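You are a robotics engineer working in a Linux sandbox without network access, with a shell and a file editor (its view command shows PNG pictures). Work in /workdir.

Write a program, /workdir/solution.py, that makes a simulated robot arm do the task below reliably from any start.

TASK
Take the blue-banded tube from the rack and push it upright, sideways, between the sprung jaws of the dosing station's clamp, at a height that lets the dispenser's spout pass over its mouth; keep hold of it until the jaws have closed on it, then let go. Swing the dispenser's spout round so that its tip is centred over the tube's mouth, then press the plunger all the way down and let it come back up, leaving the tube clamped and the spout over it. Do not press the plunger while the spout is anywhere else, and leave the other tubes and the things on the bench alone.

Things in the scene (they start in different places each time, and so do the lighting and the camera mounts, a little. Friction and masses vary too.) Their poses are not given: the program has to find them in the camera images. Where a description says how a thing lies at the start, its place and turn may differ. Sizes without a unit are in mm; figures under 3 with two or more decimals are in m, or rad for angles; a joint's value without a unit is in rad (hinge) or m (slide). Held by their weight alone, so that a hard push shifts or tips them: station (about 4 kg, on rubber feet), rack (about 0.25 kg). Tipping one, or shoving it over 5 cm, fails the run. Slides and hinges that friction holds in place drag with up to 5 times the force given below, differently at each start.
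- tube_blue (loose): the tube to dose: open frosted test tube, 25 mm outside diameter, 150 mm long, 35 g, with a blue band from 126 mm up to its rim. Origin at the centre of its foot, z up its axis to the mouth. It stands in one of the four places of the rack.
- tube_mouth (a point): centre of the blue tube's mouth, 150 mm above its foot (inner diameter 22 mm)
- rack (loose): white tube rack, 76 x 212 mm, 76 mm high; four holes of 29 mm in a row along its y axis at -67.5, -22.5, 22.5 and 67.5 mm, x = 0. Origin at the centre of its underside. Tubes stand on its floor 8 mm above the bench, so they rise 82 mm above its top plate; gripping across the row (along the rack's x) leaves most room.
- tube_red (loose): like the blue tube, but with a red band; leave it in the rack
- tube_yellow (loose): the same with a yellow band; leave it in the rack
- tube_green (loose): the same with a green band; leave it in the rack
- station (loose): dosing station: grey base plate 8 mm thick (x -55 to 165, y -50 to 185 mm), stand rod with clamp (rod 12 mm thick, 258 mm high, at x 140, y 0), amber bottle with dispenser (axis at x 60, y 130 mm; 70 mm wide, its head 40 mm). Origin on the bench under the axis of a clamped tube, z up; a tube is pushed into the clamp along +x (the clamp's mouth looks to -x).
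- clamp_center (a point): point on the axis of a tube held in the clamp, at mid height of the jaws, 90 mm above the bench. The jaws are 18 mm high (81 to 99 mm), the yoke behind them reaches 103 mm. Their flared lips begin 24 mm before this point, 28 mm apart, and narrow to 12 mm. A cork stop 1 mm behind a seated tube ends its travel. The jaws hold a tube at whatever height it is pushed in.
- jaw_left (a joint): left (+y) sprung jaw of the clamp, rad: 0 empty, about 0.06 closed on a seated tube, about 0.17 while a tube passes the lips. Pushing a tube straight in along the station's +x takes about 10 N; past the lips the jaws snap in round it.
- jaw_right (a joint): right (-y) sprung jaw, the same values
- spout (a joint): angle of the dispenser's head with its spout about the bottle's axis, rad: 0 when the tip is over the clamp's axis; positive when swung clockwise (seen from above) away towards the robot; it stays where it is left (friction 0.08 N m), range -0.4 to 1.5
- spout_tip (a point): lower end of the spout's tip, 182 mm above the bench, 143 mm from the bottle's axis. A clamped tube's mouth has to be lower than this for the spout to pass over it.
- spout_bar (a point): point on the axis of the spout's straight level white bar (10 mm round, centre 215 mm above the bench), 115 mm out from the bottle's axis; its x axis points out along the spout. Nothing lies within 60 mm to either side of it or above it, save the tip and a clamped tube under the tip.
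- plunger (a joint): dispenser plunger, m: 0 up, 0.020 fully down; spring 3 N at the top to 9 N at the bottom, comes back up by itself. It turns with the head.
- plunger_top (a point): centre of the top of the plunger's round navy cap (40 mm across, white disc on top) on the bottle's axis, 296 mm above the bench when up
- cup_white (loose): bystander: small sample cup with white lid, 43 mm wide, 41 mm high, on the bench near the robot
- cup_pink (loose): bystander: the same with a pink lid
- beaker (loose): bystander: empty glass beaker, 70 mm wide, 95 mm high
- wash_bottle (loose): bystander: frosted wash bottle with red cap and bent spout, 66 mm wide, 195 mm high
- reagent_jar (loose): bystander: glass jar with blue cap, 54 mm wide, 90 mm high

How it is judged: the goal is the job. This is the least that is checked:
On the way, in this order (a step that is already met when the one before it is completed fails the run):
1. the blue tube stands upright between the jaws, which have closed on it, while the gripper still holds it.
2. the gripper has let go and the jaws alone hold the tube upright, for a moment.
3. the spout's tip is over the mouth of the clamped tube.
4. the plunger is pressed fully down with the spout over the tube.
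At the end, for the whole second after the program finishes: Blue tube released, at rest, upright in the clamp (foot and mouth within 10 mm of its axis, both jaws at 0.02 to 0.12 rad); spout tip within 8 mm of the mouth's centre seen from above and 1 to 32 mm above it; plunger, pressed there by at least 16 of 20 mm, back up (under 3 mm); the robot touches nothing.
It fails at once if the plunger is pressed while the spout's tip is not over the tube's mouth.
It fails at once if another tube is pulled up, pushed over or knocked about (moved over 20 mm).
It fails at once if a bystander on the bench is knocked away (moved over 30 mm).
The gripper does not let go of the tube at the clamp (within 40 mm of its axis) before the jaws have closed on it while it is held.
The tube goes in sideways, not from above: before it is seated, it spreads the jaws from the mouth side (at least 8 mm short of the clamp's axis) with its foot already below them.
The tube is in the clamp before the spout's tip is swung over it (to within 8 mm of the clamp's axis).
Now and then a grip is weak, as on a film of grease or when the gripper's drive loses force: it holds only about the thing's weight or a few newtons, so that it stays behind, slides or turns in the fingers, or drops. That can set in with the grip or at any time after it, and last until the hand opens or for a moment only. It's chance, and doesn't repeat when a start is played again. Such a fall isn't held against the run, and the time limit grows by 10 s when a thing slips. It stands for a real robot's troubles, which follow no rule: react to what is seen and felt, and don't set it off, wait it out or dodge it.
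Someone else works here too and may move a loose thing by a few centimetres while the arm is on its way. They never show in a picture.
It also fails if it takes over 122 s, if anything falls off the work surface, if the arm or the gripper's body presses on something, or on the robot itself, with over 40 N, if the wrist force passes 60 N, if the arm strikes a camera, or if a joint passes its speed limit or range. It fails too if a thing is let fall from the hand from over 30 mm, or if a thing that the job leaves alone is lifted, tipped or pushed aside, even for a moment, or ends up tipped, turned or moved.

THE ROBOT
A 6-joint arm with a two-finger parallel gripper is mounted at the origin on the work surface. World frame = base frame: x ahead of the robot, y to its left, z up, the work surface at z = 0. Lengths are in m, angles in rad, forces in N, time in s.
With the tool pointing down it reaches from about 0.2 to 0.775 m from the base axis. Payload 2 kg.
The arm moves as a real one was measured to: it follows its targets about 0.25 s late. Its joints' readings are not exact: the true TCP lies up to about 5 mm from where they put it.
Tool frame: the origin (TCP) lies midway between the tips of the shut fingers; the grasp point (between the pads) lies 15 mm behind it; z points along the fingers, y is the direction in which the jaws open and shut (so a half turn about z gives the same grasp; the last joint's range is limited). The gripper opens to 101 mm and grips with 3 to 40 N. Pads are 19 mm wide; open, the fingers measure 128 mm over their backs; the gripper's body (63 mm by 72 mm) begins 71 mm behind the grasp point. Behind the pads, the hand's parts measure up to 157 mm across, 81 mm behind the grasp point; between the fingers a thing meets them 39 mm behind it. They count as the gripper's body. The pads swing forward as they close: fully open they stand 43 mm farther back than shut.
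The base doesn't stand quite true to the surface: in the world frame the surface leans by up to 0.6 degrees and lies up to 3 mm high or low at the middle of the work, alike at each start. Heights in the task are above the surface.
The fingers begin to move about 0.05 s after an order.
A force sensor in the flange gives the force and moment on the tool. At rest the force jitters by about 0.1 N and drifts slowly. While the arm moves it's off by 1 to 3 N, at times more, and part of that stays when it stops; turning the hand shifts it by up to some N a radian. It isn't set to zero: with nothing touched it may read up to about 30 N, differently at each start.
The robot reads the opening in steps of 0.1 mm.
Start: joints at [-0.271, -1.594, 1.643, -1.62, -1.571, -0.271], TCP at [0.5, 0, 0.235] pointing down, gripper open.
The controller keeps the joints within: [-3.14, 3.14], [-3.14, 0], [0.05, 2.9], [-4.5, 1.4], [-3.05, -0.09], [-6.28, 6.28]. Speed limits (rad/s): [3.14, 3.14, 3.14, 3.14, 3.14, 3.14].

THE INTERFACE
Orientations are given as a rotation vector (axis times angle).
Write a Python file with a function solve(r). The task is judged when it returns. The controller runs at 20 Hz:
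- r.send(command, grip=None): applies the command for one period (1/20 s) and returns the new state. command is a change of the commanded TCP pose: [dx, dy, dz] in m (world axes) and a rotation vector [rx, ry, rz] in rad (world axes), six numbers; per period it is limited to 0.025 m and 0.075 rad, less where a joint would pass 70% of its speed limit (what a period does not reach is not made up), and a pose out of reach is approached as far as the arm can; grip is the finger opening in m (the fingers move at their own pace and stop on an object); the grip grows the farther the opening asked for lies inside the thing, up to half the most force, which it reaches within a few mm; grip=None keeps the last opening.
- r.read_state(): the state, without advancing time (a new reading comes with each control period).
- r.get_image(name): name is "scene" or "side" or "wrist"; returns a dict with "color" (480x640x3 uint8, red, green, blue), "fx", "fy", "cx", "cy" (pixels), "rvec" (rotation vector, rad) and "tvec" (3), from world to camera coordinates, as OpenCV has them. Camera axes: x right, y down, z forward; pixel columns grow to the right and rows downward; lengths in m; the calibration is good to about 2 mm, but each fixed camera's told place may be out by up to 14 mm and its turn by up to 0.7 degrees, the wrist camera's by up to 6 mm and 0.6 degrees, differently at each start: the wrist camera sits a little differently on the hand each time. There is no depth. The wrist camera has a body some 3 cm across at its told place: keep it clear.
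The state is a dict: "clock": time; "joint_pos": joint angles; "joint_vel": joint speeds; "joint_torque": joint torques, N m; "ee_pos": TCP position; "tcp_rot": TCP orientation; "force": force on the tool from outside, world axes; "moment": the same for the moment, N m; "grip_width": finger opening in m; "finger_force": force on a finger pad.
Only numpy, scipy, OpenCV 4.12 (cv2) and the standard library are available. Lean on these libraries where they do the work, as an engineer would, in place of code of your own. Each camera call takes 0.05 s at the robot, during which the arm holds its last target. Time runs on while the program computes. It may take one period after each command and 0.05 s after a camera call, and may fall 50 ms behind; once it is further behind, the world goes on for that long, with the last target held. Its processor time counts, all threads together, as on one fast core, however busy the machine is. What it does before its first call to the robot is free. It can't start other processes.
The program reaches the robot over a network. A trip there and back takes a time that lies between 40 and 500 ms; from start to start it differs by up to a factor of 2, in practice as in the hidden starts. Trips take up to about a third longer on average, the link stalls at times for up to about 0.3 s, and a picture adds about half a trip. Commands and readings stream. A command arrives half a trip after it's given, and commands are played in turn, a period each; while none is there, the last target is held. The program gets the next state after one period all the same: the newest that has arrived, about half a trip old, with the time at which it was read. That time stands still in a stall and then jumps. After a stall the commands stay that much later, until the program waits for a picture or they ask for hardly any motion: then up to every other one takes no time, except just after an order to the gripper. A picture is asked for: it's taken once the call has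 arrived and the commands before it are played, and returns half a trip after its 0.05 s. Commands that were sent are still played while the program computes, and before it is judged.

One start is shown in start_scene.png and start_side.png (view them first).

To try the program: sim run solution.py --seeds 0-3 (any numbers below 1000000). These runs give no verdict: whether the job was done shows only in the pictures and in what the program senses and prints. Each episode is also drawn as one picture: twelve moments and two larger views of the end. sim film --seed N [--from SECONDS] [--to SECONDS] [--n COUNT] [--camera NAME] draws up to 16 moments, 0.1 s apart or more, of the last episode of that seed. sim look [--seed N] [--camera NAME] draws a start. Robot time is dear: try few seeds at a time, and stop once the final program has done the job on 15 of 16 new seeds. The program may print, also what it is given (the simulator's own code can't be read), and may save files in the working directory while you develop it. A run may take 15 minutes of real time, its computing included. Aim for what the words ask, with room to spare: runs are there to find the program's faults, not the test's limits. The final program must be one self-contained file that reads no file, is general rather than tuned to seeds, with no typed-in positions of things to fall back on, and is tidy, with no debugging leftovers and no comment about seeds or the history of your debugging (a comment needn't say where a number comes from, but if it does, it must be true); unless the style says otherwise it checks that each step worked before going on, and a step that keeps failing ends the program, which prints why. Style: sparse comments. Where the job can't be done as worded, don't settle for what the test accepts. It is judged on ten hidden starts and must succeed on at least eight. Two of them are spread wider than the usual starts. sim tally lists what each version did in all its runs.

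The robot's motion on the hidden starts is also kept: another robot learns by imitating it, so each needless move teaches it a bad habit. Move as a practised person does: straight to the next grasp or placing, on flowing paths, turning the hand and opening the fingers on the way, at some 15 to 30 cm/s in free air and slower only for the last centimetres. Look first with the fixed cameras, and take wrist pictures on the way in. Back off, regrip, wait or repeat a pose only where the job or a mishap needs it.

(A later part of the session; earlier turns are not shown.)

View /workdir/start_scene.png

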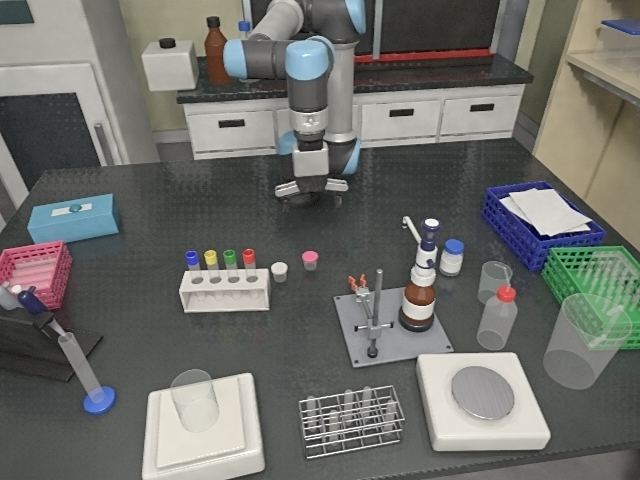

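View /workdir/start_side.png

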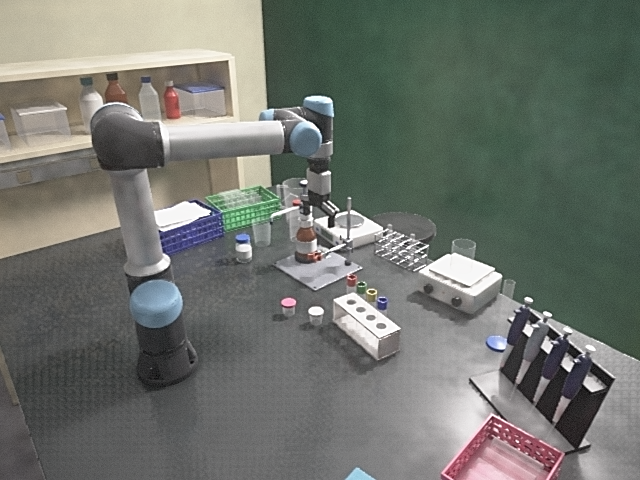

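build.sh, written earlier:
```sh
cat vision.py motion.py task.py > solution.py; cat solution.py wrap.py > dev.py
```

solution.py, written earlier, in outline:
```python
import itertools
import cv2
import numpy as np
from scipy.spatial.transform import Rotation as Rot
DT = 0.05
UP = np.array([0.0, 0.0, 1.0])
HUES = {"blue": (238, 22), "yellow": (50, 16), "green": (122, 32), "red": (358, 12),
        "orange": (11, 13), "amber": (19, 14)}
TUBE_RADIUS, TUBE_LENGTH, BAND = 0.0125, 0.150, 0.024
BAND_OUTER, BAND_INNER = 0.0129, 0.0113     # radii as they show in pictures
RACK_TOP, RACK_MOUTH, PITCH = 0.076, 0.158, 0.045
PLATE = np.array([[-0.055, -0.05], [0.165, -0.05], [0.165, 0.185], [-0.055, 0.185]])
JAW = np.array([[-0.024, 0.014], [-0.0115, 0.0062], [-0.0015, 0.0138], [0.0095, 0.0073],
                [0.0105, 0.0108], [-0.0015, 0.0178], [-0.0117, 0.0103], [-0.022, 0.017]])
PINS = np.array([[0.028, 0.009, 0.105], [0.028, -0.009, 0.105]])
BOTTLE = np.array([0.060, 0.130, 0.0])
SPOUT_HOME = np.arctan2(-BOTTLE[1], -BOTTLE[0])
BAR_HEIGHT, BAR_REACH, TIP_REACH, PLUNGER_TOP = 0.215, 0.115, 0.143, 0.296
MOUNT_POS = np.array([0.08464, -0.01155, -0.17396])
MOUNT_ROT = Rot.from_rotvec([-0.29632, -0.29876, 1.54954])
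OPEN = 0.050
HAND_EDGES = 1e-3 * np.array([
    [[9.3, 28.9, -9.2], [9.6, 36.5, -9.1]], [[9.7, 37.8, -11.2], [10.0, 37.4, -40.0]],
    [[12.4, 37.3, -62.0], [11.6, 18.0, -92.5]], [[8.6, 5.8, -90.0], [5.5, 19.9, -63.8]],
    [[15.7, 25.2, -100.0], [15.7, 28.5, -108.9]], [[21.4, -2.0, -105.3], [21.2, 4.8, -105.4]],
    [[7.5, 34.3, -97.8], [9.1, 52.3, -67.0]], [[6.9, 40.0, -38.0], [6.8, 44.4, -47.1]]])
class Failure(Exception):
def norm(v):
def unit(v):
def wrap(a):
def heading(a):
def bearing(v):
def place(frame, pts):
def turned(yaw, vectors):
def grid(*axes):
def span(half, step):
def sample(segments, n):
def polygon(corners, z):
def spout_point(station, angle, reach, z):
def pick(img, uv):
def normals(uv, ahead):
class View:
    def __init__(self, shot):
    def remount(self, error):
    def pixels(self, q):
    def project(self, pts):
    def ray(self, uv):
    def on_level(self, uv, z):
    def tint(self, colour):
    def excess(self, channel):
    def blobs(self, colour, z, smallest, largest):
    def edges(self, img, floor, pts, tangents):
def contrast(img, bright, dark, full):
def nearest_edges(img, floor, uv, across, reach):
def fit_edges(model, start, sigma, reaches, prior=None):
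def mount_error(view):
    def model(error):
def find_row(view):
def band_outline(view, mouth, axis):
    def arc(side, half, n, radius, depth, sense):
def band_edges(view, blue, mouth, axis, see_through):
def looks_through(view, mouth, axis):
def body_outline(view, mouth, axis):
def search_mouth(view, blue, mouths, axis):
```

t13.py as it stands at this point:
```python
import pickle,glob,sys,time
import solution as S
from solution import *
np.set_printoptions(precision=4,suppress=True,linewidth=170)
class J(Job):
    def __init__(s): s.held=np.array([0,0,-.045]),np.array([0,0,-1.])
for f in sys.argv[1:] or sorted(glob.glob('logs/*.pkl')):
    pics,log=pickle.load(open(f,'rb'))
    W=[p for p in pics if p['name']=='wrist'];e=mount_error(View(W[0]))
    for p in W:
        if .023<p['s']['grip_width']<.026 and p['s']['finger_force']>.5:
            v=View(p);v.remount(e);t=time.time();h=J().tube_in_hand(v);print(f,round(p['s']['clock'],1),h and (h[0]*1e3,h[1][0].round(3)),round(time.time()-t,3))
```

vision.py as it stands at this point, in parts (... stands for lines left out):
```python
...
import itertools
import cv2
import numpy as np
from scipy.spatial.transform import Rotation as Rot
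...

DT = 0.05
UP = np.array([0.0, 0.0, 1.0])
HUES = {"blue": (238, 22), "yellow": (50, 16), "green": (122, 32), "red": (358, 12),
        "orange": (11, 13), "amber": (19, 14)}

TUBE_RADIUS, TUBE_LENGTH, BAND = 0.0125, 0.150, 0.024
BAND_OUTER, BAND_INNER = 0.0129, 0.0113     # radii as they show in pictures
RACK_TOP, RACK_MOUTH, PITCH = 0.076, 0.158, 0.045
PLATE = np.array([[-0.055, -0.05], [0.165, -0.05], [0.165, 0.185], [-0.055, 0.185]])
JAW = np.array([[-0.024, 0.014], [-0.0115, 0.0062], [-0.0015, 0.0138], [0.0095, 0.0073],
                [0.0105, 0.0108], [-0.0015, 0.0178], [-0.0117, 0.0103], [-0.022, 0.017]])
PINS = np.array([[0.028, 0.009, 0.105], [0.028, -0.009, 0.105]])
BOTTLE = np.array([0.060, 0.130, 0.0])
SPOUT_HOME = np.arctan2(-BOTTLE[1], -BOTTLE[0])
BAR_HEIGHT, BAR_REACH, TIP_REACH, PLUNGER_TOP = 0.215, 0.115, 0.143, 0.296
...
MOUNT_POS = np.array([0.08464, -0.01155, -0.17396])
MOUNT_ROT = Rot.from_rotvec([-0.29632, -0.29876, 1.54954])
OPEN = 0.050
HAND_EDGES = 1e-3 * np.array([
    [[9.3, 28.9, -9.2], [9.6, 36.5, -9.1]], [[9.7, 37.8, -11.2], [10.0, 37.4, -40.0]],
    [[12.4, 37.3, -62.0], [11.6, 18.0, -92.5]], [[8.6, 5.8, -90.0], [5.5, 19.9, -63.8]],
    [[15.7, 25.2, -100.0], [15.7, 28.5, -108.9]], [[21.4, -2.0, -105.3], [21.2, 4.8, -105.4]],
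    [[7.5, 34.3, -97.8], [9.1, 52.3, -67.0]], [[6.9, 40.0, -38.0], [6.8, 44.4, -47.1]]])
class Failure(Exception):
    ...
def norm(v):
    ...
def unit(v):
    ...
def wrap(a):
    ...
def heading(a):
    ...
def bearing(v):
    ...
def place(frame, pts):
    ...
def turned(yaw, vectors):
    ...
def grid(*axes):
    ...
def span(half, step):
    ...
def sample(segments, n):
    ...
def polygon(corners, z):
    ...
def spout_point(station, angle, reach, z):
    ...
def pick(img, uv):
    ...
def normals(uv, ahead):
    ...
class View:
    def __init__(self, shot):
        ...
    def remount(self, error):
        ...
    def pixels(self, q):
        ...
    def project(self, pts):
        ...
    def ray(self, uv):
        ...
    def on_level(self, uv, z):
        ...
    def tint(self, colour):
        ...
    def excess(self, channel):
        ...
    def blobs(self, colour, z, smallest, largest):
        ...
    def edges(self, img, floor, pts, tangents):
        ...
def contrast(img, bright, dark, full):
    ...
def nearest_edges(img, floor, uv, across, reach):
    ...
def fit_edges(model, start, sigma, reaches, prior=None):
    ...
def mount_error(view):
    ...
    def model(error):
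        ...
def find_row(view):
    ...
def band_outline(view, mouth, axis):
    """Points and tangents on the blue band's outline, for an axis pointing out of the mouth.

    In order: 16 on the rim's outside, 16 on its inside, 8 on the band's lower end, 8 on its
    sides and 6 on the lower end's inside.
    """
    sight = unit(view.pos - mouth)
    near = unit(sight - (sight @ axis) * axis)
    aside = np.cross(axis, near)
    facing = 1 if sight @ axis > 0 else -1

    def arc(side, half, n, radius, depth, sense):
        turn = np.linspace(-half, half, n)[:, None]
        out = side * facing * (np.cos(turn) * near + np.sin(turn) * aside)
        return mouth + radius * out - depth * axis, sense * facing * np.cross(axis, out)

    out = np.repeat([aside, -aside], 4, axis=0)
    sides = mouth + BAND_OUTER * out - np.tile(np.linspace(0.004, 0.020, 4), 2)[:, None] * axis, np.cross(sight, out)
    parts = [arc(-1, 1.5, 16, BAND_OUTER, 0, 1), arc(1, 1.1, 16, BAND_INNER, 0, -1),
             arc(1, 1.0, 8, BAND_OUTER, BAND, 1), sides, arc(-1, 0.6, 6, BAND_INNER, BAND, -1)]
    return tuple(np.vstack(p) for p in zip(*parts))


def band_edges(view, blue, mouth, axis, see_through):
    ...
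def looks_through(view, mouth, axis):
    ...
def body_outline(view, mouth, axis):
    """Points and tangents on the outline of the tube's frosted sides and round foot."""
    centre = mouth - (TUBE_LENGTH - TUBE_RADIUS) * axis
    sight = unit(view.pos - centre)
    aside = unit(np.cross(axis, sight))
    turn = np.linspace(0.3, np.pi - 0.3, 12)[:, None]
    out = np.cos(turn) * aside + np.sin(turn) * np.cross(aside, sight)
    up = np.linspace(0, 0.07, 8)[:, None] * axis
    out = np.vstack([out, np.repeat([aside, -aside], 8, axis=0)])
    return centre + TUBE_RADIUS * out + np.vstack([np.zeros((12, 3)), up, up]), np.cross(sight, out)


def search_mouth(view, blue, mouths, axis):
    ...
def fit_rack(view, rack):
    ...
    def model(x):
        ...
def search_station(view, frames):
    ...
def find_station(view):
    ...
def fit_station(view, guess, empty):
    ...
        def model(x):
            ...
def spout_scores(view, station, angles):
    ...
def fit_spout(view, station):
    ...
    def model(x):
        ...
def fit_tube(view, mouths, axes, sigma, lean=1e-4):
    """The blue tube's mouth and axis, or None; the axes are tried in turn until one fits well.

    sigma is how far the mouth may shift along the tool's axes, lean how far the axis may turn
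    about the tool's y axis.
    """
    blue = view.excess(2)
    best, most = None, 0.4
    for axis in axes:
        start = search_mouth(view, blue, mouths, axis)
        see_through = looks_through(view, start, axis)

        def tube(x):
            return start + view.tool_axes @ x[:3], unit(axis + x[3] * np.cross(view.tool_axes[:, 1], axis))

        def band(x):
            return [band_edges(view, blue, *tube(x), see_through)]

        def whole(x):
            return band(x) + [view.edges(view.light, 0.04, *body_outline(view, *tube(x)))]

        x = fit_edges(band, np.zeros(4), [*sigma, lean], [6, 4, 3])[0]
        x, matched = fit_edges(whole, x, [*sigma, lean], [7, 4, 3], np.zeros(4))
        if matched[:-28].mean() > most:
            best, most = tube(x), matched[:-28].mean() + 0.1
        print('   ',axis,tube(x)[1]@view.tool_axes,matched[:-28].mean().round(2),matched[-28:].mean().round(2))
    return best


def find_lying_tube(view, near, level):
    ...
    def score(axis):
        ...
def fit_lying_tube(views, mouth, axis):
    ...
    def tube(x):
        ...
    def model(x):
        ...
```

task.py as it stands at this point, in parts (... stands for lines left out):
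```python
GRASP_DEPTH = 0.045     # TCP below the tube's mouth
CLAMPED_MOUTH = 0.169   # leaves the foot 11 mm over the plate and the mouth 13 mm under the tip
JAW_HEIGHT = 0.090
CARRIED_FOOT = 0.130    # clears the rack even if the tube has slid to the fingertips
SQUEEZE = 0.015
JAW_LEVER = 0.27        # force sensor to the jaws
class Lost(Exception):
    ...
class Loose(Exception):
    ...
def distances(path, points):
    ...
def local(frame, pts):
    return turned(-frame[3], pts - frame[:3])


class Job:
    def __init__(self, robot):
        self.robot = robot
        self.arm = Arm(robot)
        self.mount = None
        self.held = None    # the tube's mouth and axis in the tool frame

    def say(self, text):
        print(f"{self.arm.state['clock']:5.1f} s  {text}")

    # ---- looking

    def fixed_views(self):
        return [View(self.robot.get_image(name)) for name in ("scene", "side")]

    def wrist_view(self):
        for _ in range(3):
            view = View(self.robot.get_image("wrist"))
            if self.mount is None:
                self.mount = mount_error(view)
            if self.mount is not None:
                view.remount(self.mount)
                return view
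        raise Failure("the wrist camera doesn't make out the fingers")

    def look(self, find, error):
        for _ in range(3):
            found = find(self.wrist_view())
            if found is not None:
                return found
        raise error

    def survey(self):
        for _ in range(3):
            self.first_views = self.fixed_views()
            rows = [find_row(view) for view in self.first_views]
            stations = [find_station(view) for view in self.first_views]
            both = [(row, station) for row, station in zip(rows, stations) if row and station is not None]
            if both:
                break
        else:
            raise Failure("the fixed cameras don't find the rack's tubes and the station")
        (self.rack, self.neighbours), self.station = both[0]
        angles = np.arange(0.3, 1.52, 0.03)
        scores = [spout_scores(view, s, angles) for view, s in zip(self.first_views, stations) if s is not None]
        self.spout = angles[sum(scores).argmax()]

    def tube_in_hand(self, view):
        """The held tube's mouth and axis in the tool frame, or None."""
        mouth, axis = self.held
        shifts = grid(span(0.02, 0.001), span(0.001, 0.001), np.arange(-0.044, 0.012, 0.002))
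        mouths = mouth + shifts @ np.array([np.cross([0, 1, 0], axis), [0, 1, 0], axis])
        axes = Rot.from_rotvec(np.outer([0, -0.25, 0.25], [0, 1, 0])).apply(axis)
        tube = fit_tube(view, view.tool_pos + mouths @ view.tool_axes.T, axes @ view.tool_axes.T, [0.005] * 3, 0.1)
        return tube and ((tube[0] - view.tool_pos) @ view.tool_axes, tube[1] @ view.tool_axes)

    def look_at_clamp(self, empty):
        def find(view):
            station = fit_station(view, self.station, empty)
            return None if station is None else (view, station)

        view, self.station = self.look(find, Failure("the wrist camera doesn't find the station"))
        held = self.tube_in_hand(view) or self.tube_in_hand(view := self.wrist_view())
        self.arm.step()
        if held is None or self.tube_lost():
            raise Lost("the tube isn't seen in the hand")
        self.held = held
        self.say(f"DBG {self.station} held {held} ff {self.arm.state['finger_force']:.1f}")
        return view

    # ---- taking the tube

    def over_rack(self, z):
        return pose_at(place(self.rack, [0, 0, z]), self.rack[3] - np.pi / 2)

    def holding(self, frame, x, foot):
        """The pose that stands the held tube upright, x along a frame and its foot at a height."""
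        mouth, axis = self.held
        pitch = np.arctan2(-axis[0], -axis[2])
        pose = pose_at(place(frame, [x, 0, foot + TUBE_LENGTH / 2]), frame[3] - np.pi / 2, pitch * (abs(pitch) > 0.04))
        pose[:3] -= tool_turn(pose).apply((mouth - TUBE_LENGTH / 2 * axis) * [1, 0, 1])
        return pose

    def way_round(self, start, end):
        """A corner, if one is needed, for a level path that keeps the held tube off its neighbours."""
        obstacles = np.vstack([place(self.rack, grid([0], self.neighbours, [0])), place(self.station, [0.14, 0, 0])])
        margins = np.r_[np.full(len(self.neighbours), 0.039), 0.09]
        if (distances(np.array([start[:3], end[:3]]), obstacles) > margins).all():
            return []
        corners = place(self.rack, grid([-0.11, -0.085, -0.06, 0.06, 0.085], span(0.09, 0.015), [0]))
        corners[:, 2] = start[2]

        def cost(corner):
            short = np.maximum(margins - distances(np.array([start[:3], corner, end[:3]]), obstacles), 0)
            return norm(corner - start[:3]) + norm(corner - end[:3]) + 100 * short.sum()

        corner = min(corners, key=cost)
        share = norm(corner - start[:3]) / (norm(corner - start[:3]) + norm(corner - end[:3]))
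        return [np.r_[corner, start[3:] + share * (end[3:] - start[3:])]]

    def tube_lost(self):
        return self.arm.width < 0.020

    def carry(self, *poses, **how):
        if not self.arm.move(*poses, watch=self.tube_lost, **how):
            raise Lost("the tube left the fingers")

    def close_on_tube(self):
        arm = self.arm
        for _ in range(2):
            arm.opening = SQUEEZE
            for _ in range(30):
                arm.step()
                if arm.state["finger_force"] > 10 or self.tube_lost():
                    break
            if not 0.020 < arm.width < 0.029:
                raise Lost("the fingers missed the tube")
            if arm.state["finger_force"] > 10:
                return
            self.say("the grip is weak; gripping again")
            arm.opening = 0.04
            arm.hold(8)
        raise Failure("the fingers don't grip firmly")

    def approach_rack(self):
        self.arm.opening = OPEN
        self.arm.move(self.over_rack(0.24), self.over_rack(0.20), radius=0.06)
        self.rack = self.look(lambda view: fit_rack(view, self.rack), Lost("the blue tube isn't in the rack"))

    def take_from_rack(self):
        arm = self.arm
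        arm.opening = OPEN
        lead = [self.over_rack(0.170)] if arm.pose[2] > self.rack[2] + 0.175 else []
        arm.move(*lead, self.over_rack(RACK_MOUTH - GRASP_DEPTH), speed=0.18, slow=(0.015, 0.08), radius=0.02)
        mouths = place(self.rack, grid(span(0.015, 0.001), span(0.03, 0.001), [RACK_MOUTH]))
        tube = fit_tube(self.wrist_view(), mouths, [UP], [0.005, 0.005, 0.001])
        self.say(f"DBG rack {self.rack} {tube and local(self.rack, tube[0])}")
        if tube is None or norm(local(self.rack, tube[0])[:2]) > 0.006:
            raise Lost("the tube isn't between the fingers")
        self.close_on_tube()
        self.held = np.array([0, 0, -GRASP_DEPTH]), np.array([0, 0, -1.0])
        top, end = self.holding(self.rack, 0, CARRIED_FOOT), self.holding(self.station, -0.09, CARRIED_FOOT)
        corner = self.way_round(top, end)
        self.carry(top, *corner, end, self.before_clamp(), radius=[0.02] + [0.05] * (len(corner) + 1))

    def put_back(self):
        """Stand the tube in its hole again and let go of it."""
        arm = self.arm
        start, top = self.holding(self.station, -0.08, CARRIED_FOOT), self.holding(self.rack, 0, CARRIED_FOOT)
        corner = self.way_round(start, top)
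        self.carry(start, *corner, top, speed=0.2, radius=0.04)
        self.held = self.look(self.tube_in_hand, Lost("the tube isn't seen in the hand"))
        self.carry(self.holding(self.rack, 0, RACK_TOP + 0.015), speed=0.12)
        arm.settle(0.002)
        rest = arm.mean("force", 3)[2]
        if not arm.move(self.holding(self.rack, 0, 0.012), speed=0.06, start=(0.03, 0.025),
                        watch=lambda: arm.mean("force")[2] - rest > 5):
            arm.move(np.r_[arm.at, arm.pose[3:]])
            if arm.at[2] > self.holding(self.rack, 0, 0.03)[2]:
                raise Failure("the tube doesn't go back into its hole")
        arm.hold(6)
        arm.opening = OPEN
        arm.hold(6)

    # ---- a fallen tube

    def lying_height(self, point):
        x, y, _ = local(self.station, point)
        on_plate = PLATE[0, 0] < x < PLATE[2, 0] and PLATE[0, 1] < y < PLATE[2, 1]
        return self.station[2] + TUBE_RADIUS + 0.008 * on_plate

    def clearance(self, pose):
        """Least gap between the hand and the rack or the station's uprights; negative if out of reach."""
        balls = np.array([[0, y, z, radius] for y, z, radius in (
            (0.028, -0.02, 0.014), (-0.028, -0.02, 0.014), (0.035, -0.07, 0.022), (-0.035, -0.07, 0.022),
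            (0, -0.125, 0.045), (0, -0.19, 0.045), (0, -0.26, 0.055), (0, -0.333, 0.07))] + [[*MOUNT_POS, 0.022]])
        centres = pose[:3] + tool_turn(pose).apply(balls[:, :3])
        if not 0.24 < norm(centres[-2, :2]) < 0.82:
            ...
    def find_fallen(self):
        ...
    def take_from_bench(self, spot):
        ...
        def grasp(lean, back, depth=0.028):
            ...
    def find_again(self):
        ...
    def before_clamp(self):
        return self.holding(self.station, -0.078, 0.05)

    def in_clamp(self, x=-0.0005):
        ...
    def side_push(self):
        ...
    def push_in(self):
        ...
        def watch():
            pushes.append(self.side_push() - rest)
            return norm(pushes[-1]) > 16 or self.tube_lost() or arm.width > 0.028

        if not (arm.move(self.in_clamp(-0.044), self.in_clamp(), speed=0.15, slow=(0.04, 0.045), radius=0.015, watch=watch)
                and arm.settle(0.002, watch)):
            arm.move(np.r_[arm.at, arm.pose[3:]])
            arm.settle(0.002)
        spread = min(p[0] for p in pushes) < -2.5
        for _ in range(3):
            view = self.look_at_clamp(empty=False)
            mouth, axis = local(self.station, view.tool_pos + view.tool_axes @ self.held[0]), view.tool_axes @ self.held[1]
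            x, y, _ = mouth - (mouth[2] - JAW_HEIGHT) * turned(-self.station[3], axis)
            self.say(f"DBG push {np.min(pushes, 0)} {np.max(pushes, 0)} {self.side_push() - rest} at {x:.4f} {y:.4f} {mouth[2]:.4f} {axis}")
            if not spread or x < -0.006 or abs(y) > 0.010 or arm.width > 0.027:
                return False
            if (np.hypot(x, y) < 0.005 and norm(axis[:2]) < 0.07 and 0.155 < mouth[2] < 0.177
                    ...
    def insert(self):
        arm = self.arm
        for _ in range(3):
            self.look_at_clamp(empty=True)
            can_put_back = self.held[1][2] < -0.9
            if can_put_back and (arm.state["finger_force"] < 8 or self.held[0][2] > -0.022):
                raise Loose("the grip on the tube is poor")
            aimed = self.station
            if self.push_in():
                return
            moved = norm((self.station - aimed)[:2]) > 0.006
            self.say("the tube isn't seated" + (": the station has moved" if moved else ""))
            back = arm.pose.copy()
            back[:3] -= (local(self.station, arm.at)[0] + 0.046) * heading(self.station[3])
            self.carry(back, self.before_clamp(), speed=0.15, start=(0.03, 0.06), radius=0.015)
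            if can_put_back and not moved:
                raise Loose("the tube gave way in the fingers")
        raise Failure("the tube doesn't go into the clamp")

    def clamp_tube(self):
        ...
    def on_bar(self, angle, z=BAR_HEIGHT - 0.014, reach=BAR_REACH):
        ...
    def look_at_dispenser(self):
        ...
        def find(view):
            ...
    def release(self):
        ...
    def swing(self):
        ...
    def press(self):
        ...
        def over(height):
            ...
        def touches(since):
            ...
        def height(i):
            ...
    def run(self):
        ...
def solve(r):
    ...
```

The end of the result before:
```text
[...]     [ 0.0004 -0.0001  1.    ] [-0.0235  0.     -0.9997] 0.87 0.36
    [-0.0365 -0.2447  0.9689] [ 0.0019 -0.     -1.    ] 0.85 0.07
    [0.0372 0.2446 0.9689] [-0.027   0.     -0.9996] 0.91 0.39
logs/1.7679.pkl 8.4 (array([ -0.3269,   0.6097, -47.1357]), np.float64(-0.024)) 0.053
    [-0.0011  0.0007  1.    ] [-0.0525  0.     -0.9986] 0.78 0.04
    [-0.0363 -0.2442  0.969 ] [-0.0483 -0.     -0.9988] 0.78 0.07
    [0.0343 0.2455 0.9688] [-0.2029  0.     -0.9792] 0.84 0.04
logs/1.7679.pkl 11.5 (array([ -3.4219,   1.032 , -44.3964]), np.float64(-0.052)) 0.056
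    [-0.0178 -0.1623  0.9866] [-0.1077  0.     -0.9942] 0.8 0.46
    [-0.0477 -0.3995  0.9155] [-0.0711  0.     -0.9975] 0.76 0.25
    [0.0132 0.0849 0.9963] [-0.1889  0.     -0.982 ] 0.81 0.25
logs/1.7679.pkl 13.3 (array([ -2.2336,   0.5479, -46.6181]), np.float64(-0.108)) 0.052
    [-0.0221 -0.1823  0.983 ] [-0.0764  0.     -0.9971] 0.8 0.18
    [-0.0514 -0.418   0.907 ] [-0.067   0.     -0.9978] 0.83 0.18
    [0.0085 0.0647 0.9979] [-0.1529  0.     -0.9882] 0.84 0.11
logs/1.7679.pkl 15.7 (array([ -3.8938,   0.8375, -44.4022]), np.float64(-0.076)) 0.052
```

```bash
cd /workdir; cat > t14.py <<'E'
import pickle,glob,sys,time
import solution as S
from solution import *
np.set_printoptions(precision=2,suppress=True,linewidth=170)
R=[];ims=[]
for f in sorted(glob.glob('logs/*.pkl')):
    pics,log=pickle.load(open(f,'rb'))
    W=[p for p in pics if p['name']=='wrist'];e=mount_error(View(W[0]))
    p=[p for p in W if .023<p['s']['grip_width']<.026 and p['s']['finger_force']>.5][0]
    v=View(p);v.remount(e);blue=v.excess(2);ax=-v.tool_axes[:,2]
    def tube(x): return v.tool_pos+v.tool_axes@x
    x,ok=fit_edges(lambda x:[v.edges(blue,.04,*[a[:32] for a in band_outline(v,tube(x),ax)])],[0,0,-.045],[.005]*3,[8,5,3,3])
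    _,_,uv,ah=v.edges(blue,0,*band_outline(v,tube(x),ax));off,w=S.nearest_edges(blue,.04,uv,normals(uv,ah),6)
    _,_,uv2,ah=v.edges(blue,0,*body_outline(v,tube(x),ax));o2,w2=S.nearest_edges(v.light,.03,uv2,normals(uv2,ah),9)
    print(f,x*1e3,off[32:40].round(1),off[48:].round(1),o2[3:9].round(1));R.append(np.r_[off,o2])
    im=cv2.resize(v.rgb[170:400,290:430,::-1].astype(np.uint8),None,fx=2.7,fy=2.7,interpolation=cv2.INTER_CUBIC)
    for u in np.vstack([uv,uv2]):cv2.circle(im,tuple(((u-[290,170])*2.7+1).astype(int)),1,(0,255,0),-1)
    ims.append(im)
print(np.median(R,0))
cv2.imwrite('z.png',np.vstack([np.hstack(ims[:5]),np.hstack(ims[5:10])]))
E
python3 t14.py
```

View /workdir/z.png

```text
logs/1.7476.pkl [  0.47   0.17 -45.82] [-0.3 -0.3 -0.5  0.  -0.1 -0.2  0.6  1.1] [2.8 3.  3.  2.9 3.3 3.6] [-2.  -2.9 -3.  -3.2 -3.3 -3. ]
logs/1.7482.pkl [ -2.35   0.97 -43.1 ] [-1.5 -1.2 -2.1 -1.7 -1.5 -1.2 -1.3  0. ] [2.1 2.6 2.4 2.1 2.2 2.6] [-5.4 -6.4 -6.5 -6.1 -6.3 -4.9]
logs/1.7642.pkl [ -0.27   0.65 -44.24] [-0.3 -0.8 -1.1 -0.1 -0.8 -1.3 -0.5  1.1] [2.5 2.6 3.  2.9 2.3 2.2] [-3.7 -4.4 -4.3 -4.5 -4.4 -3.8]
logs/1.7679.pkl [ -0.82   0.78 -46.26] [-0.8 -0.9 -0.6 -0.5 -1.1 -1.1 -1.  -0.2] [1.9 2.3 2.3 2.4 2.3 2.7] [-4.7 -5.7 -5.6 -5.8 -5.7 -4. ]
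logs/1.7691.pkl [  0.15   0.71 -44.35] [-0.6 -0.1 -0.7  0.  -0.7 -1.5 -0.2  0.3] [2.7 3.  2.1 2.2 2.4 3. ] [-3.4 -4.3 -3.9 -4.  -3.5 -2.9]
logs/1.7791.pkl [ -1.07   0.44 -45.22] [-0.1 -0.3 -1.5 -0.7 -0.3 -2.  -0.8 -0.2] [2.4 2.2 2.1 2.2 2.1 2.5] [-4.7 -6.2 -6.3 -7.  -6.5 -5.5]
logs/1.7828.pkl [ -0.98   0.62 -45.05] [-0.7 -1.  -1.7 -0.9 -1.1 -1.9 -0.8 -1.1] [2.8 1.7 1.8 1.8 2.1 2.4] [-4.6 -5.6 -5.5 -5.7 -5.9 -4.8]
logs/1.7874.pkl [  0.39   0.43 -48.14] [-0.1 -0.6 -1.6 -0.8 -1.2 -1.5 -0.5 -0.4] [2.5 1.7 2.1 1.7 1.9 2.3] [-4.2 -5.9 -5.7 -5.8 -5.3 -4.4]
logs/1.7912.pkl [  0.86   0.13 -46.99] [-0.8 -0.3 -0.8 -0.5 -0.2 -0.3  1.1  1. ] [2.4 2.7 2.7 2.7 2.7 3.1] [-2.2 -4.4 -3.8 -3.7 -3.8 -3.3]
logs/1.7960.pkl [  0.2    0.56 -45.71] [ 0.4 -0.  -1.1 -0.9 -0.6 -1.4 -0.8 -0.3] [3.1 2.7 2.1 2.3 2.2 2.8] [-3.9 -4.4 -4.1 -3.9 -3.6 -2.8]
[ 0.11 -0.63 -0.27 -0.04 -0.31  0.2  -0.22  0.05  0.16 -0.14  0.64 -0.06  0.34  0.25 -0.28 -0.45 -0.33 -0.1  -0.21 -0.12  0.31  0.24  0.14  0.37  0.18 -0.13  0.19  0.16
 -0.41 -0.39 -0.56 -1.14 -0.47 -0.48 -1.12 -0.62 -0.77 -1.31 -0.66 -0.07 -1.6   0.23  1.71  0.7  -1.84  0.38  0.88 -0.63  2.5   2.59  2.22  2.24  2.24  2.61 -1.4  -2.07
 -3.5  -4.04 -5.01 -4.9  -5.09 -4.86 -3.9  -2.98 -1.99 -1.28 -1.54 -1.46 -1.56 -1.49 -1.45 -1.52 -1.55 -1.66 -1.15 -1.4  -1.17 -1.31 -1.3  -1.43 -1.46 -1.4 ]
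```

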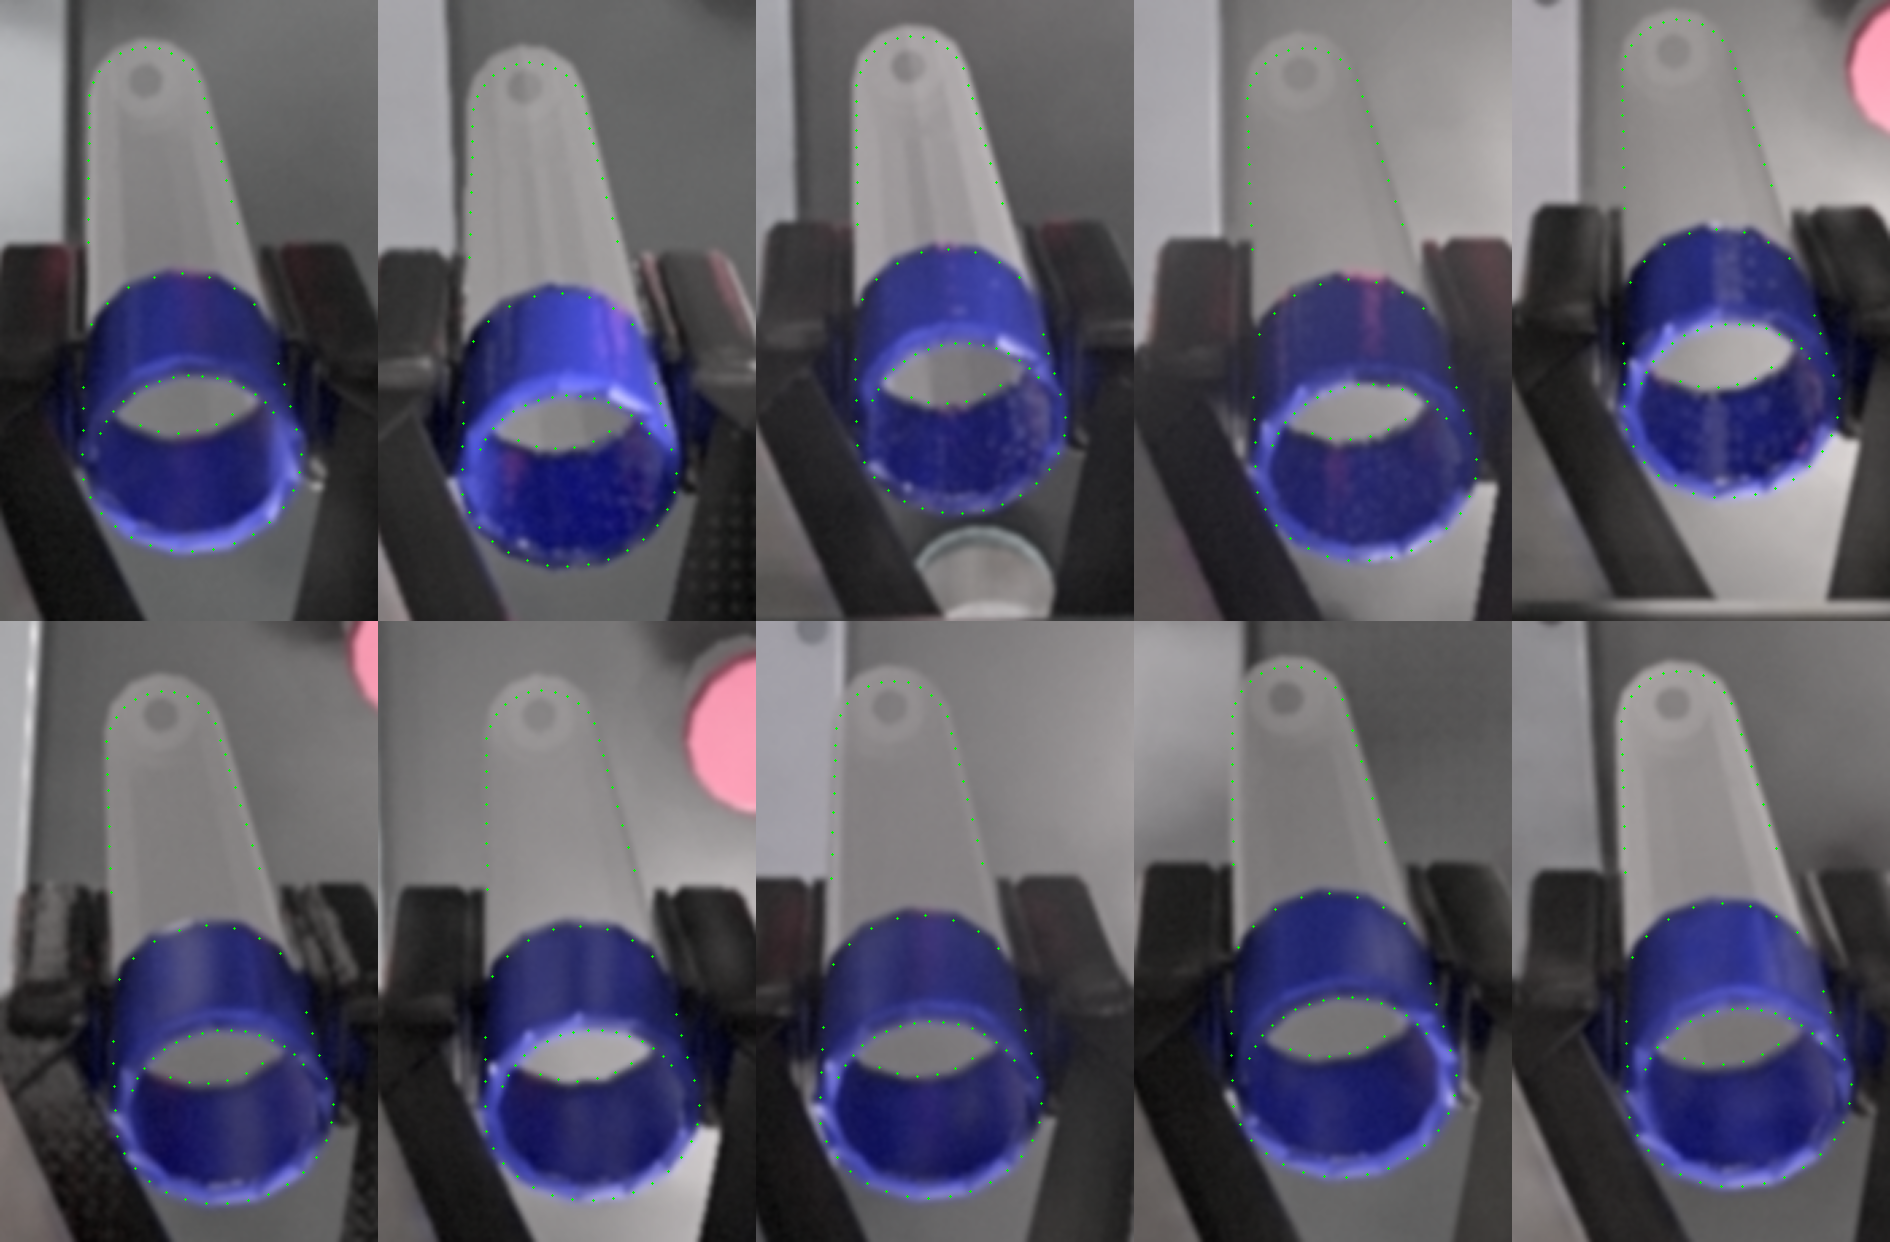

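```bash
cd /workdir; python3 - <<'E'
s=open('vision.py').read()
s=s.replace('''        if matched[:-28].mean() > most:
            best, most = tube(x), matched[:-28].mean() + 0.1
        print('   ',axis,tube(x)[1]@view.tool_axes,matched[:-28].mean().round(2),matched[-28:].mean().round(2))
''','''        if matched[:-28].mean() > most:
            best, most = tube(x), matched[:-28].mean()
        if most > 0.7:
            break
''').replace("[7, 4, 3], np.zeros(4))","[10, 6, 4, 3], np.zeros(4))")
s=s.replace("arc(1, 1.0, 8, BAND_OUTER, BAND, 1), sides, arc(-1, 0.6, 6, BAND_INNER, BAND, -1)","arc(1, 1.0, 8, 0.0131, BAND, 1), sides, arc(-1, 0.6, 6, 0.0121, BAND, -1)")
s=s.replace("BAND_OUTER, BAND_INNER = 0.0129, 0.0113     # radii as they show in pictures\n","").replace("BAND_OUTER","0.0129").replace("BAND_INNER","0.0113")
s=s.replace("sides and 6 on the lower end's inside.","sides and 6 on the lower end's inside. The radii are as they show in pictures.")
s=s.replace('''    centre = mouth - (TUBE_LENGTH - TUBE_RADIUS) * axis
    sight = unit(view.pos - centre)
''','''    sight = unit(view.pos - mouth + TUBE_LENGTH * axis)
    centre = mouth - (TUBE_LENGTH - TUBE_RADIUS + 0.007 * (sight @ axis) ** 2) * axis
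''').replace("return centre + TUBE_RADIUS * out","return centre + 0.0131 * out").replace("frosted sides and round foot","frosted sides and blunt foot")
open('vision.py','w').write(s)

s=open('task.py').read()
s=s.replace('''    def carry(self, *poses, **how):
        if not self.arm.move(*poses, watch=self.tube_lost, **how):
            raise Lost("the tube left the fingers")
''','''    def grip_weak(self, periods):
        return all(s["finger_force"] < 8 for s in self.arm.history[-periods:])

    def over_hole(self, within):
        return norm((self.arm.pose[:3] - self.rack[:3])[:2]) < within

    def carry(self, *poses, give_up=lambda: False, **how):
        if not self.arm.move(*poses, watch=lambda: self.tube_lost() or give_up(), **how):
            raise Lost("the tube left the fingers") if self.tube_lost() else Loose("the grip has gone weak")
''')
s=s.replace("self.carry(top, *corner, end, self.before_clamp(), radius=[0.02] + [0.05] * (len(corner) + 1))",
'''self.carry(top, *corner, end, self.before_clamp(), radius=[0.02] + [0.05] * (len(corner) + 1),
                   give_up=lambda: self.grip_weak(2 if self.over_hole(0.002) else 12))''')
a=s.index("    def put_back");b=s.index("    # ---- a fallen")
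s=s[:a]+'''    def put_back(self):
        """Stand the tube in its hole again and let go of it."""
        arm = self.arm
        in_hole = self.over_hole(0.002)
        if not in_hole:
            top = self.holding(self.rack, 0, CARRIED_FOOT)
            start = np.r_[arm.pose[:2], max(top[2], arm.pose[2]), arm.pose[3:]]
            self.carry(start, *self.way_round(start, top), top, speed=0.2, radius=0.04)
        arm.settle(0.005, self.tube_lost)
        held = None if self.tube_lost() else self.tube_in_hand(self.wrist_view())
        if held is None:
            raise Lost("the tube left the fingers")
        self.held = held
        entry = self.holding(self.rack, 0, RACK_TOP + 0.012)
        if arm.pose[2] > entry[2]:
            self.carry(entry, speed=0.12)
            arm.settle(0.002)
        rest = arm.mean("force", 3)[2]
        if not arm.move(self.holding(self.rack, 0, 0.011), speed=0.08, start=(0.03, 0.03),
                        watch=lambda: arm.mean("force")[2] - rest > 5):
            arm.move(np.r_[arm.at, arm.pose[3:]])
            if arm.at[2] > self.holding(self.rack, 0, 0.03)[2]:
                raise Failure("the tube doesn't go back into its hole")
        arm.hold(6)
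        arm.opening = OPEN
        arm.hold(6)

'''+s[b:]
s=s.replace("self.holding(self.station, -0.078, 0.05)","self.holding(self.station, -0.07, 0.047)").replace("-0.09, CARRIED_FOOT","-0.085, CARRIED_FOOT")
s=s.replace('''        for _ in range(3):
            self.look_at_clamp(empty=True)
''','''        for _ in range(3):
            arm.settle(0.025)
            self.look_at_clamp(empty=True)
''').replace('''(arm.state["finger_force"] < 8 or self.held''','''(self.grip_weak(1) or self.held''').replace("norm(axis[:2]) < 0.07","norm(axis[:2]) < 0.08")
open('task.py','w').write(s)
E
sh build.sh; python3 t13.py | sed 's/array//;s/np.float64//'
```

```text
logs/1.7476.pkl 7.8 (([  0.4634,   0.233 , -45.8998]), (0.003)) 0.022
logs/1.7476.pkl 10.6 (([ -0.1431,   0.3234, -44.6845]), (0.021)) 0.022
logs/1.7482.pkl 9.4 (([ -1.5306,   0.7728, -44.4428]), (-0.007)) 0.02
logs/1.7482.pkl 11.9 (([ -1.7884,   0.9301, -43.3139]), (0.019)) 0.022
logs/1.7482.pkl 13.5 (([ -1.7772,   0.9383, -44.0413]), (-0.008)) 0.021
logs/1.7482.pkl 16.0 (([ -1.8368,   0.9011, -43.5165]), (0.002)) 0.025
logs/1.7642.pkl 9.2 (([  0.1786,   0.529 , -45.0936]), (-0.002)) 0.022
logs/1.7642.pkl 11.8 (([ -0.2944,   0.7078, -43.8497]), (0.002)) 0.021
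logs/1.7679.pkl 8.4 (([ -0.4946,   0.6733, -46.8263]), (-0.006)) 0.023
logs/1.7679.pkl 11.5 (([ -2.3519,   0.8939, -45.9039]), (-0.073)) 0.023
logs/1.7679.pkl 13.3 (([ -2.8226,   0.7741, -45.642 ]), (-0.092)) 0.021
logs/1.7679.pkl 15.7 (([ -3.1878,   0.6965, -45.4345]), (-0.093)) 0.027
logs/1.7691.pkl 8.6 (([  0.1231,   0.7357, -44.3531]), (-0.001)) 0.02
logs/1.7691.pkl 11.7 (([  0.1734,   0.719 , -44.1717]), (0.018)) 0.021
logs/1.7791.pkl 8.0 (([ -0.7553,   0.4194, -45.7757]), (-0.01)) 0.02
logs/1.7791.pkl 11.0 (([ -1.0749,   0.4654, -44.6873]), (0.014)) 0.021
logs/1.7828.pkl 12.0 (([ -0.641 ,   0.5373, -45.6009]), (-0.006)) 0.022
logs/1.7828.pkl 14.6 (([ -1.4566,   0.5642, -45.019 ]), (-0.014)) 0.022
logs/1.7828.pkl 16.6 (([ -0.5351,   0.6084, -45.1317]), (0.018)) 0.02
logs/1.7874.pkl 8.7 (([  0.7534,   0.3368, -48.7353]), (-0.005)) 0.021
logs/1.7874.pkl 11.5 (([  0.6309,   0.3486, -48.1093]), (0.016)) 0.022
logs/1.7912.pkl 8.1 (([  0.8273,   0.1766, -47.0191]), (-0.0)) 0.021
logs/1.7912.pkl 10.5 (([  0.0134,   0.2685, -46.0862]), (0.002)) 0.022
logs/1.7912.pkl 11.5 (([ -0.1769,   0.2718, -45.8901]), (0.002)) 0.02
logs/1.7960.pkl 8.4 (([  0.4776,   0.382 , -46.1876]), (0.002)) 0.02
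logs/1.7960.pkl 11.0 (([  0.0728,   0.548 , -45.2031]), (0.003)) 0.02
```

```bash
cd /workdir; rm logs/*; sim run dev.py --seeds 30-37 | grep -v drawn | sed 's/array//g;s/peaks (.*limit)://'
```

```text
seed 30: ran (22.55 s, 0.22 s of it while the program computed)
   {'wrist_N': 20.08, 'joint_speed': 0.44}
  printed:
      3.9 s  DBG rack [ 0.6584 -0.22    0.0067  0.2846] [-0.0013  0.0016  0.157 ]
      8.1 s  DBG [0.5199 0.0458 0.0076 0.0109] held (([-0.0013,  0.0004, -0.0455]), ([-0.0015,  0.    , -1.    ])) ff 17.7
     10.3 s  DBG [0.5198 0.0447 0.0076 0.0132] held (([-0.0016,  0.0003, -0.0446]), ([ 0.0177,  0.    , -0.9998])) ff 18.1
     10.3 s  DBG push [-7.7149 -0.0764] [2.8334 2.9225] [-1.3961  2.1554] at -0.0015 0.0032 0.1678 [ 0.0014 -0.0184  0.9998]
     12.5 s  DBG [0.5171 0.0471 0.0077 0.0049] 1.1262214474951835 [ 0.003  -0.0018  0.1659]
     16.5 s  DBG [0.5197 0.0465 0.0077 0.0121] -0.0012227821855045765 [-0.0012  0.0032  0.1627]
     16.5 s  the tip is 3.5 mm from the mouth's centre
     18.4 s  DBG contact -0.0032738305995872463
     21.0 s  the plunger went down 20 mm
     21.0 s  done
    tag 1.7649
seed 31: ran (26.18 s, 0.23 s of it while the program computed)
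   {'wrist_N': 21.8, 'joint_speed': 0.42}; upsets: ['station was moved 18 mm at 9.8 s']
  printed:
      5.3 s  DBG rack [ 0.4402 -0.4292  0.0082 -0.4618] [-0.0016  0.0004  0.1576]
     10.6 s  DBG [0.6048 0.0227 0.0083 0.2867] held (([ 0.0003,  0.0007, -0.0463]), ([-0.0032, -0.    , -1.    ])) ff 17.7
     13.1 s  DBG [0.605  0.0215 0.008  0.2886] held (([-0.0004,  0.0011, -0.0446]), ([ 0.0095,  0.    , -1.    ])) ff 18.1
     13.1 s  DBG push [-7.7182 -0.1558] [2.5418 2.9376] [-1.4595  1.9086] at -0.0021 0.0032 0.1673 [ 0.004  -0.0095  0.9999]
     15.2 s  DBG [0.6037 0.0233 0.008  0.2876] 1.024898367622521 [ 0.005  -0.0023  0.1622]
     19.3 s  DBG [0.6047 0.0225 0.008  0.2873] 0.007655770817053902 [-0.001   0.0027  0.1688]
     19.3 s  the tip is 2.0 mm from the mouth's centre
     21.4 s  DBG contact -0.0026509950077106548
     24.6 s  the plunger went down 21 mm
     24.6 s  done
    tag 1.7531
seed 32: ran (26.36 s, 0.18 s of it while the program computed)
   {'wrist_N': 23.74, 'joint_speed': 0.44}
  printed:
      4.5 s  DBG rack [ 0.5539 -0.2231  0.0043  0.239 ] [-0.001   0.0019  0.1579]
      9.9 s  DBG [ 0.5162  0.1042  0.006  -0.1817] held (([-0.0012,  0.0005, -0.0473]), ([-0.0063, -0.    , -1.    ])) ff 17.7
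     12.6 s  DBG [ 0.5158  0.103   0.0061 -0.1776] held (([-0.0015,  0.0005, -0.0462]), ([ 0.0213,  0.    , -0.9998])) ff 18.1
     12.6 s  DBG push [-8.2805 -0.0362] [2.8079 2.7785] [-4.159  2.728] at -0.0016 0.0041 0.1676 [-0.0022 -0.0219  0.9998]
     15.1 s  DBG [ 0.5108  0.1063  0.0061 -0.1897] 1.2460178707008747 [ 0.0057 -0.0057  0.1619]
     19.4 s  DBG [ 0.5156  0.1043  0.006  -0.1827] 0.007072293015663768 [-0.0014  0.0024  0.172 ]
     19.4 s  the tip is 1.9 mm from the mouth's centre
     21.8 s  DBG contact -0.003184885152095418
     24.6 s  the plunger went down 20 mm
     24.6 s  done
    tag 1.7881
seed 33: ran (26.14 s, 0.22 s of it while the program computed)
   {'wrist_N': 23.33, 'joint_speed': 0.42}; upsets: ['station was moved 18 mm at 9.7 s']
  printed:
      5.4 s  DBG rack [ 0.4    -0.4204  0.0078 -0.4435] [-0.0017  0.0009  0.1579]
     10.6 s  DBG [ 0.5655 -0.0497  0.0087 -0.0913] held (([-0.0002,  0.0005, -0.0467]), ([-0.0014,  0.    , -1.    ])) ff 17.7
     13.2 s  DBG [ 0.5652 -0.0507  0.0085 -0.0877] held (([-0.0004,  0.0006, -0.0457]), ([ 0.0241,  0.    , -0.9997])) ff 18.1
     13.2 s  DBG push [-7.9169 -0.1317] [2.5779 2.8366] [-2.3791  2.213 ] at -0.0016 0.0035 0.1679 [-0.0008 -0.0249  0.9997]
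     15.2 s  DBG [ 0.5633 -0.0491  0.0085 -0.0951] 0.9192784930142723 [ 0.0038 -0.0009  0.1629]
     19.1 s  DBG [ 0.5653 -0.0492  0.0084 -0.0909] 0.013648392103478098 [-0.0015  0.0025  0.1697]
     19.1 s  the tip is 1.5 mm from the mouth's centre
     21.3 s  DBG contact -0.002960281641143425
     24.5 s  the plunger went down 21 mm
     24.5 s  done
    tag 1.7649
seed 34: ran (26.01 s, 0.25 s of it while the program computed)
   {'wrist_N': 24.04, 'joint_speed': 0.44}
  printed:
      4.3 s  DBG rack [ 0.5243 -0.1532  0.0067  0.2444] [-0.0006  0.0009  0.1571]
      9.3 s  DBG [0.4983 0.163  0.0068 0.2171] held (([-0.001 ,  0.0004, -0.0441]), ([-0.005,  0.   , -1.   ])) ff 17.7
     12.0 s  DBG [0.4984 0.1615 0.0066 0.2201] held (([-0.0015,  0.0004, -0.0429]), ([ 0.0241,  0.    , -0.9997])) ff 18.1
     12.0 s  DBG push [-7.9871 -0.1745] [2.7608 3.0448] [-2.3561  2.3188] at -0.0012 0.0046 0.1677 [ 0.0067 -0.024   0.9997]
     14.3 s  DBG [0.4966 0.1645 0.0066 0.2179] 1.2766583741913236 [ 0.005  -0.0046  0.1635]
     18.6 s  DBG [0.4978 0.1626 0.0065 0.2188] 0.007397896886113411 [-0.0006  0.0026  0.1673]
     18.6 s  the tip is 2.0 mm from the mouth's centre
     21.0 s  DBG contact -0.0023091093824946785
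     24.3 s  the plunger went down 21 mm
     24.3 s  done
    tag 1.7980
seed 35: ran (25.79 s, 0.32 s of it while the program computed)
   {'wrist_N': 22.31, 'joint_speed': 0.42}; upsets: ['station was moved 22 mm at 2.0 s']
  printed:
      4.9 s  DBG rack [ 0.4112 -0.3103  0.0077 -0.1527] [-0.0012  0.001   0.1571]
     10.3 s  DBG [0.5596 0.0809 0.0075 0.1797] held (([-0.0005,  0.0008, -0.0451]), ([-0.0075,  0.    , -1.    ])) ff 17.7
     12.8 s  DBG [0.559  0.0793 0.0074 0.1818] held (([-0.0007,  0.0008, -0.0443]), ([ 0.0003,  0.    , -1.    ])) ff 18.1
     12.8 s  DBG push [-7.5497 -0.1744] [2.813 2.639] [-1.4534  2.0226] at -0.0011 0.0026 0.1679 [ 0.0016 -0.0008  1.    ]
     14.8 s  DBG [0.5573 0.081  0.0074 0.1836] 0.9177438071307293 [ 0.0058 -0.0013  0.1614]
     18.9 s  DBG [0.5586 0.0801 0.0073 0.1817] 0.007471970673585856 [-0.0004  0.0031  0.1677]
     18.9 s  the tip is 2.5 mm from the mouth's centre
     21.1 s  DBG contact -0.003622949329127101
     24.1 s  the plunger went down 20 mm
     24.1 s  done
    tag 1.7785
seed 36: ran (23.98 s, 0.28 s of it while the program computed)
   {'wrist_N': 20.59, 'joint_speed': 0.41}
  printed:
      4.5 s  DBG rack [ 0.5927 -0.3631  0.0075  0.0888] [-0.0013  0.0011  0.1573]
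      9.2 s  DBG [0.5678 0.0115 0.0061 0.2134] held (([-0.0009,  0.0006, -0.045 ]), ([-0.0075,  0.    , -1.    ])) ff 17.7
     11.5 s  DBG [0.5673 0.0102 0.0061 0.2145] held (([-0.0009,  0.0005, -0.0446]), ([-0.0059,  0.    , -1.    ])) ff 18.2
     11.5 s  DBG push [-8.3989 -0.106 ] [2.6514 2.7413] [-4.6274  2.6729] at -0.0011 0.0016 0.1681 [0.0006 0.0053 1.    ]
     13.6 s  DBG [0.5665 0.0117 0.0061 0.2199] 0.9358050636396908 [ 0.0022 -0.0009  0.1671]
     17.4 s  DBG [0.567  0.0111 0.0061 0.2135] 0.00018923132915691187 [-0.0007  0.0028  0.1669]
     17.4 s  the tip is 2.7 mm from the mouth's centre
     19.4 s  DBG contact -0.0012345113185316392
     22.4 s  the plunger went down 21 mm
     22.4 s  done
    tag 1.7475
seed 37: ran (29.76 s, 0.12 s of it while the program computed)
   {'wrist_N': 25.31, 'joint_speed': 0.43}
  printed:
      4.8 s  DBG rack [ 0.6081 -0.1834  0.0066 -0.4505] [-0.0012 -0.0003  0.158 ]
      9.4 s  DBG [ 0.5275 -0.0584  0.0079  0.0801] held (([-0.0001,  0.0006, -0.0441]), ([ 0.006,  0.   , -1.   ])) ff 17.9
     12.1 s  DBG [ 0.5271 -0.06    0.008   0.0856] held (([-0.0015,  0.0005, -0.0427]), ([ 0.0398,  0.    , -0.9992])) ff 18.2
     12.1 s  DBG push [-6.8778 -0.0281] [3.7027 0.8021] [-2.1828  1.0859] at -0.0010 0.0057 0.1673 [ 0.0044 -0.0399  0.9992]
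     13.8 s  DBG [ 0.5271 -0.0601  0.008   0.085 ] held (([-0.0049,  0.0005, -0.0414]), ([ 0.0678,  0.    , -0.9977])) ff 18.0
     13.8 s  DBG push [-6.8778 -0.0281] [3.7027 0.8021] [-2.2751  1.393 ] at -0.0013 0.0061 0.1674 [ 0.0067 -0.068   0.9977]
     15.9 s  DBG [ 0.527  -0.0597  0.008   0.0836] held (([-0.006 ,  0.0005, -0.0403]), ([ 0.1034,  0.    , -0.9946])) ff 18.1
     15.9 s  DBG push [-6.8778 -0.0281] [3.7027 0.8021] [-3.7142  6.2487] at -0.0015 0.0040 0.1675 [ 0.0046 -0.037   0.9993]
     18.2 s  DBG [ 0.5281 -0.0579  0.008   0.0855] 1.1953912416779189 [ 0.0045 -0.0053  0.1625]
     22.5 s  DBG [ 0.5275 -0.0575  0.0079  0.082 ] 0.011452230271073699 [-0.0013  0.0024  0.1665]
     22.5 s  the tip is 1.6 mm from the mouth's centre
     24.9 s  DBG contact -0.003160005131383481
     28.1 s  the plunger went down 20 mm
     28.1 s  done
    tag 1.7889
8 run
```

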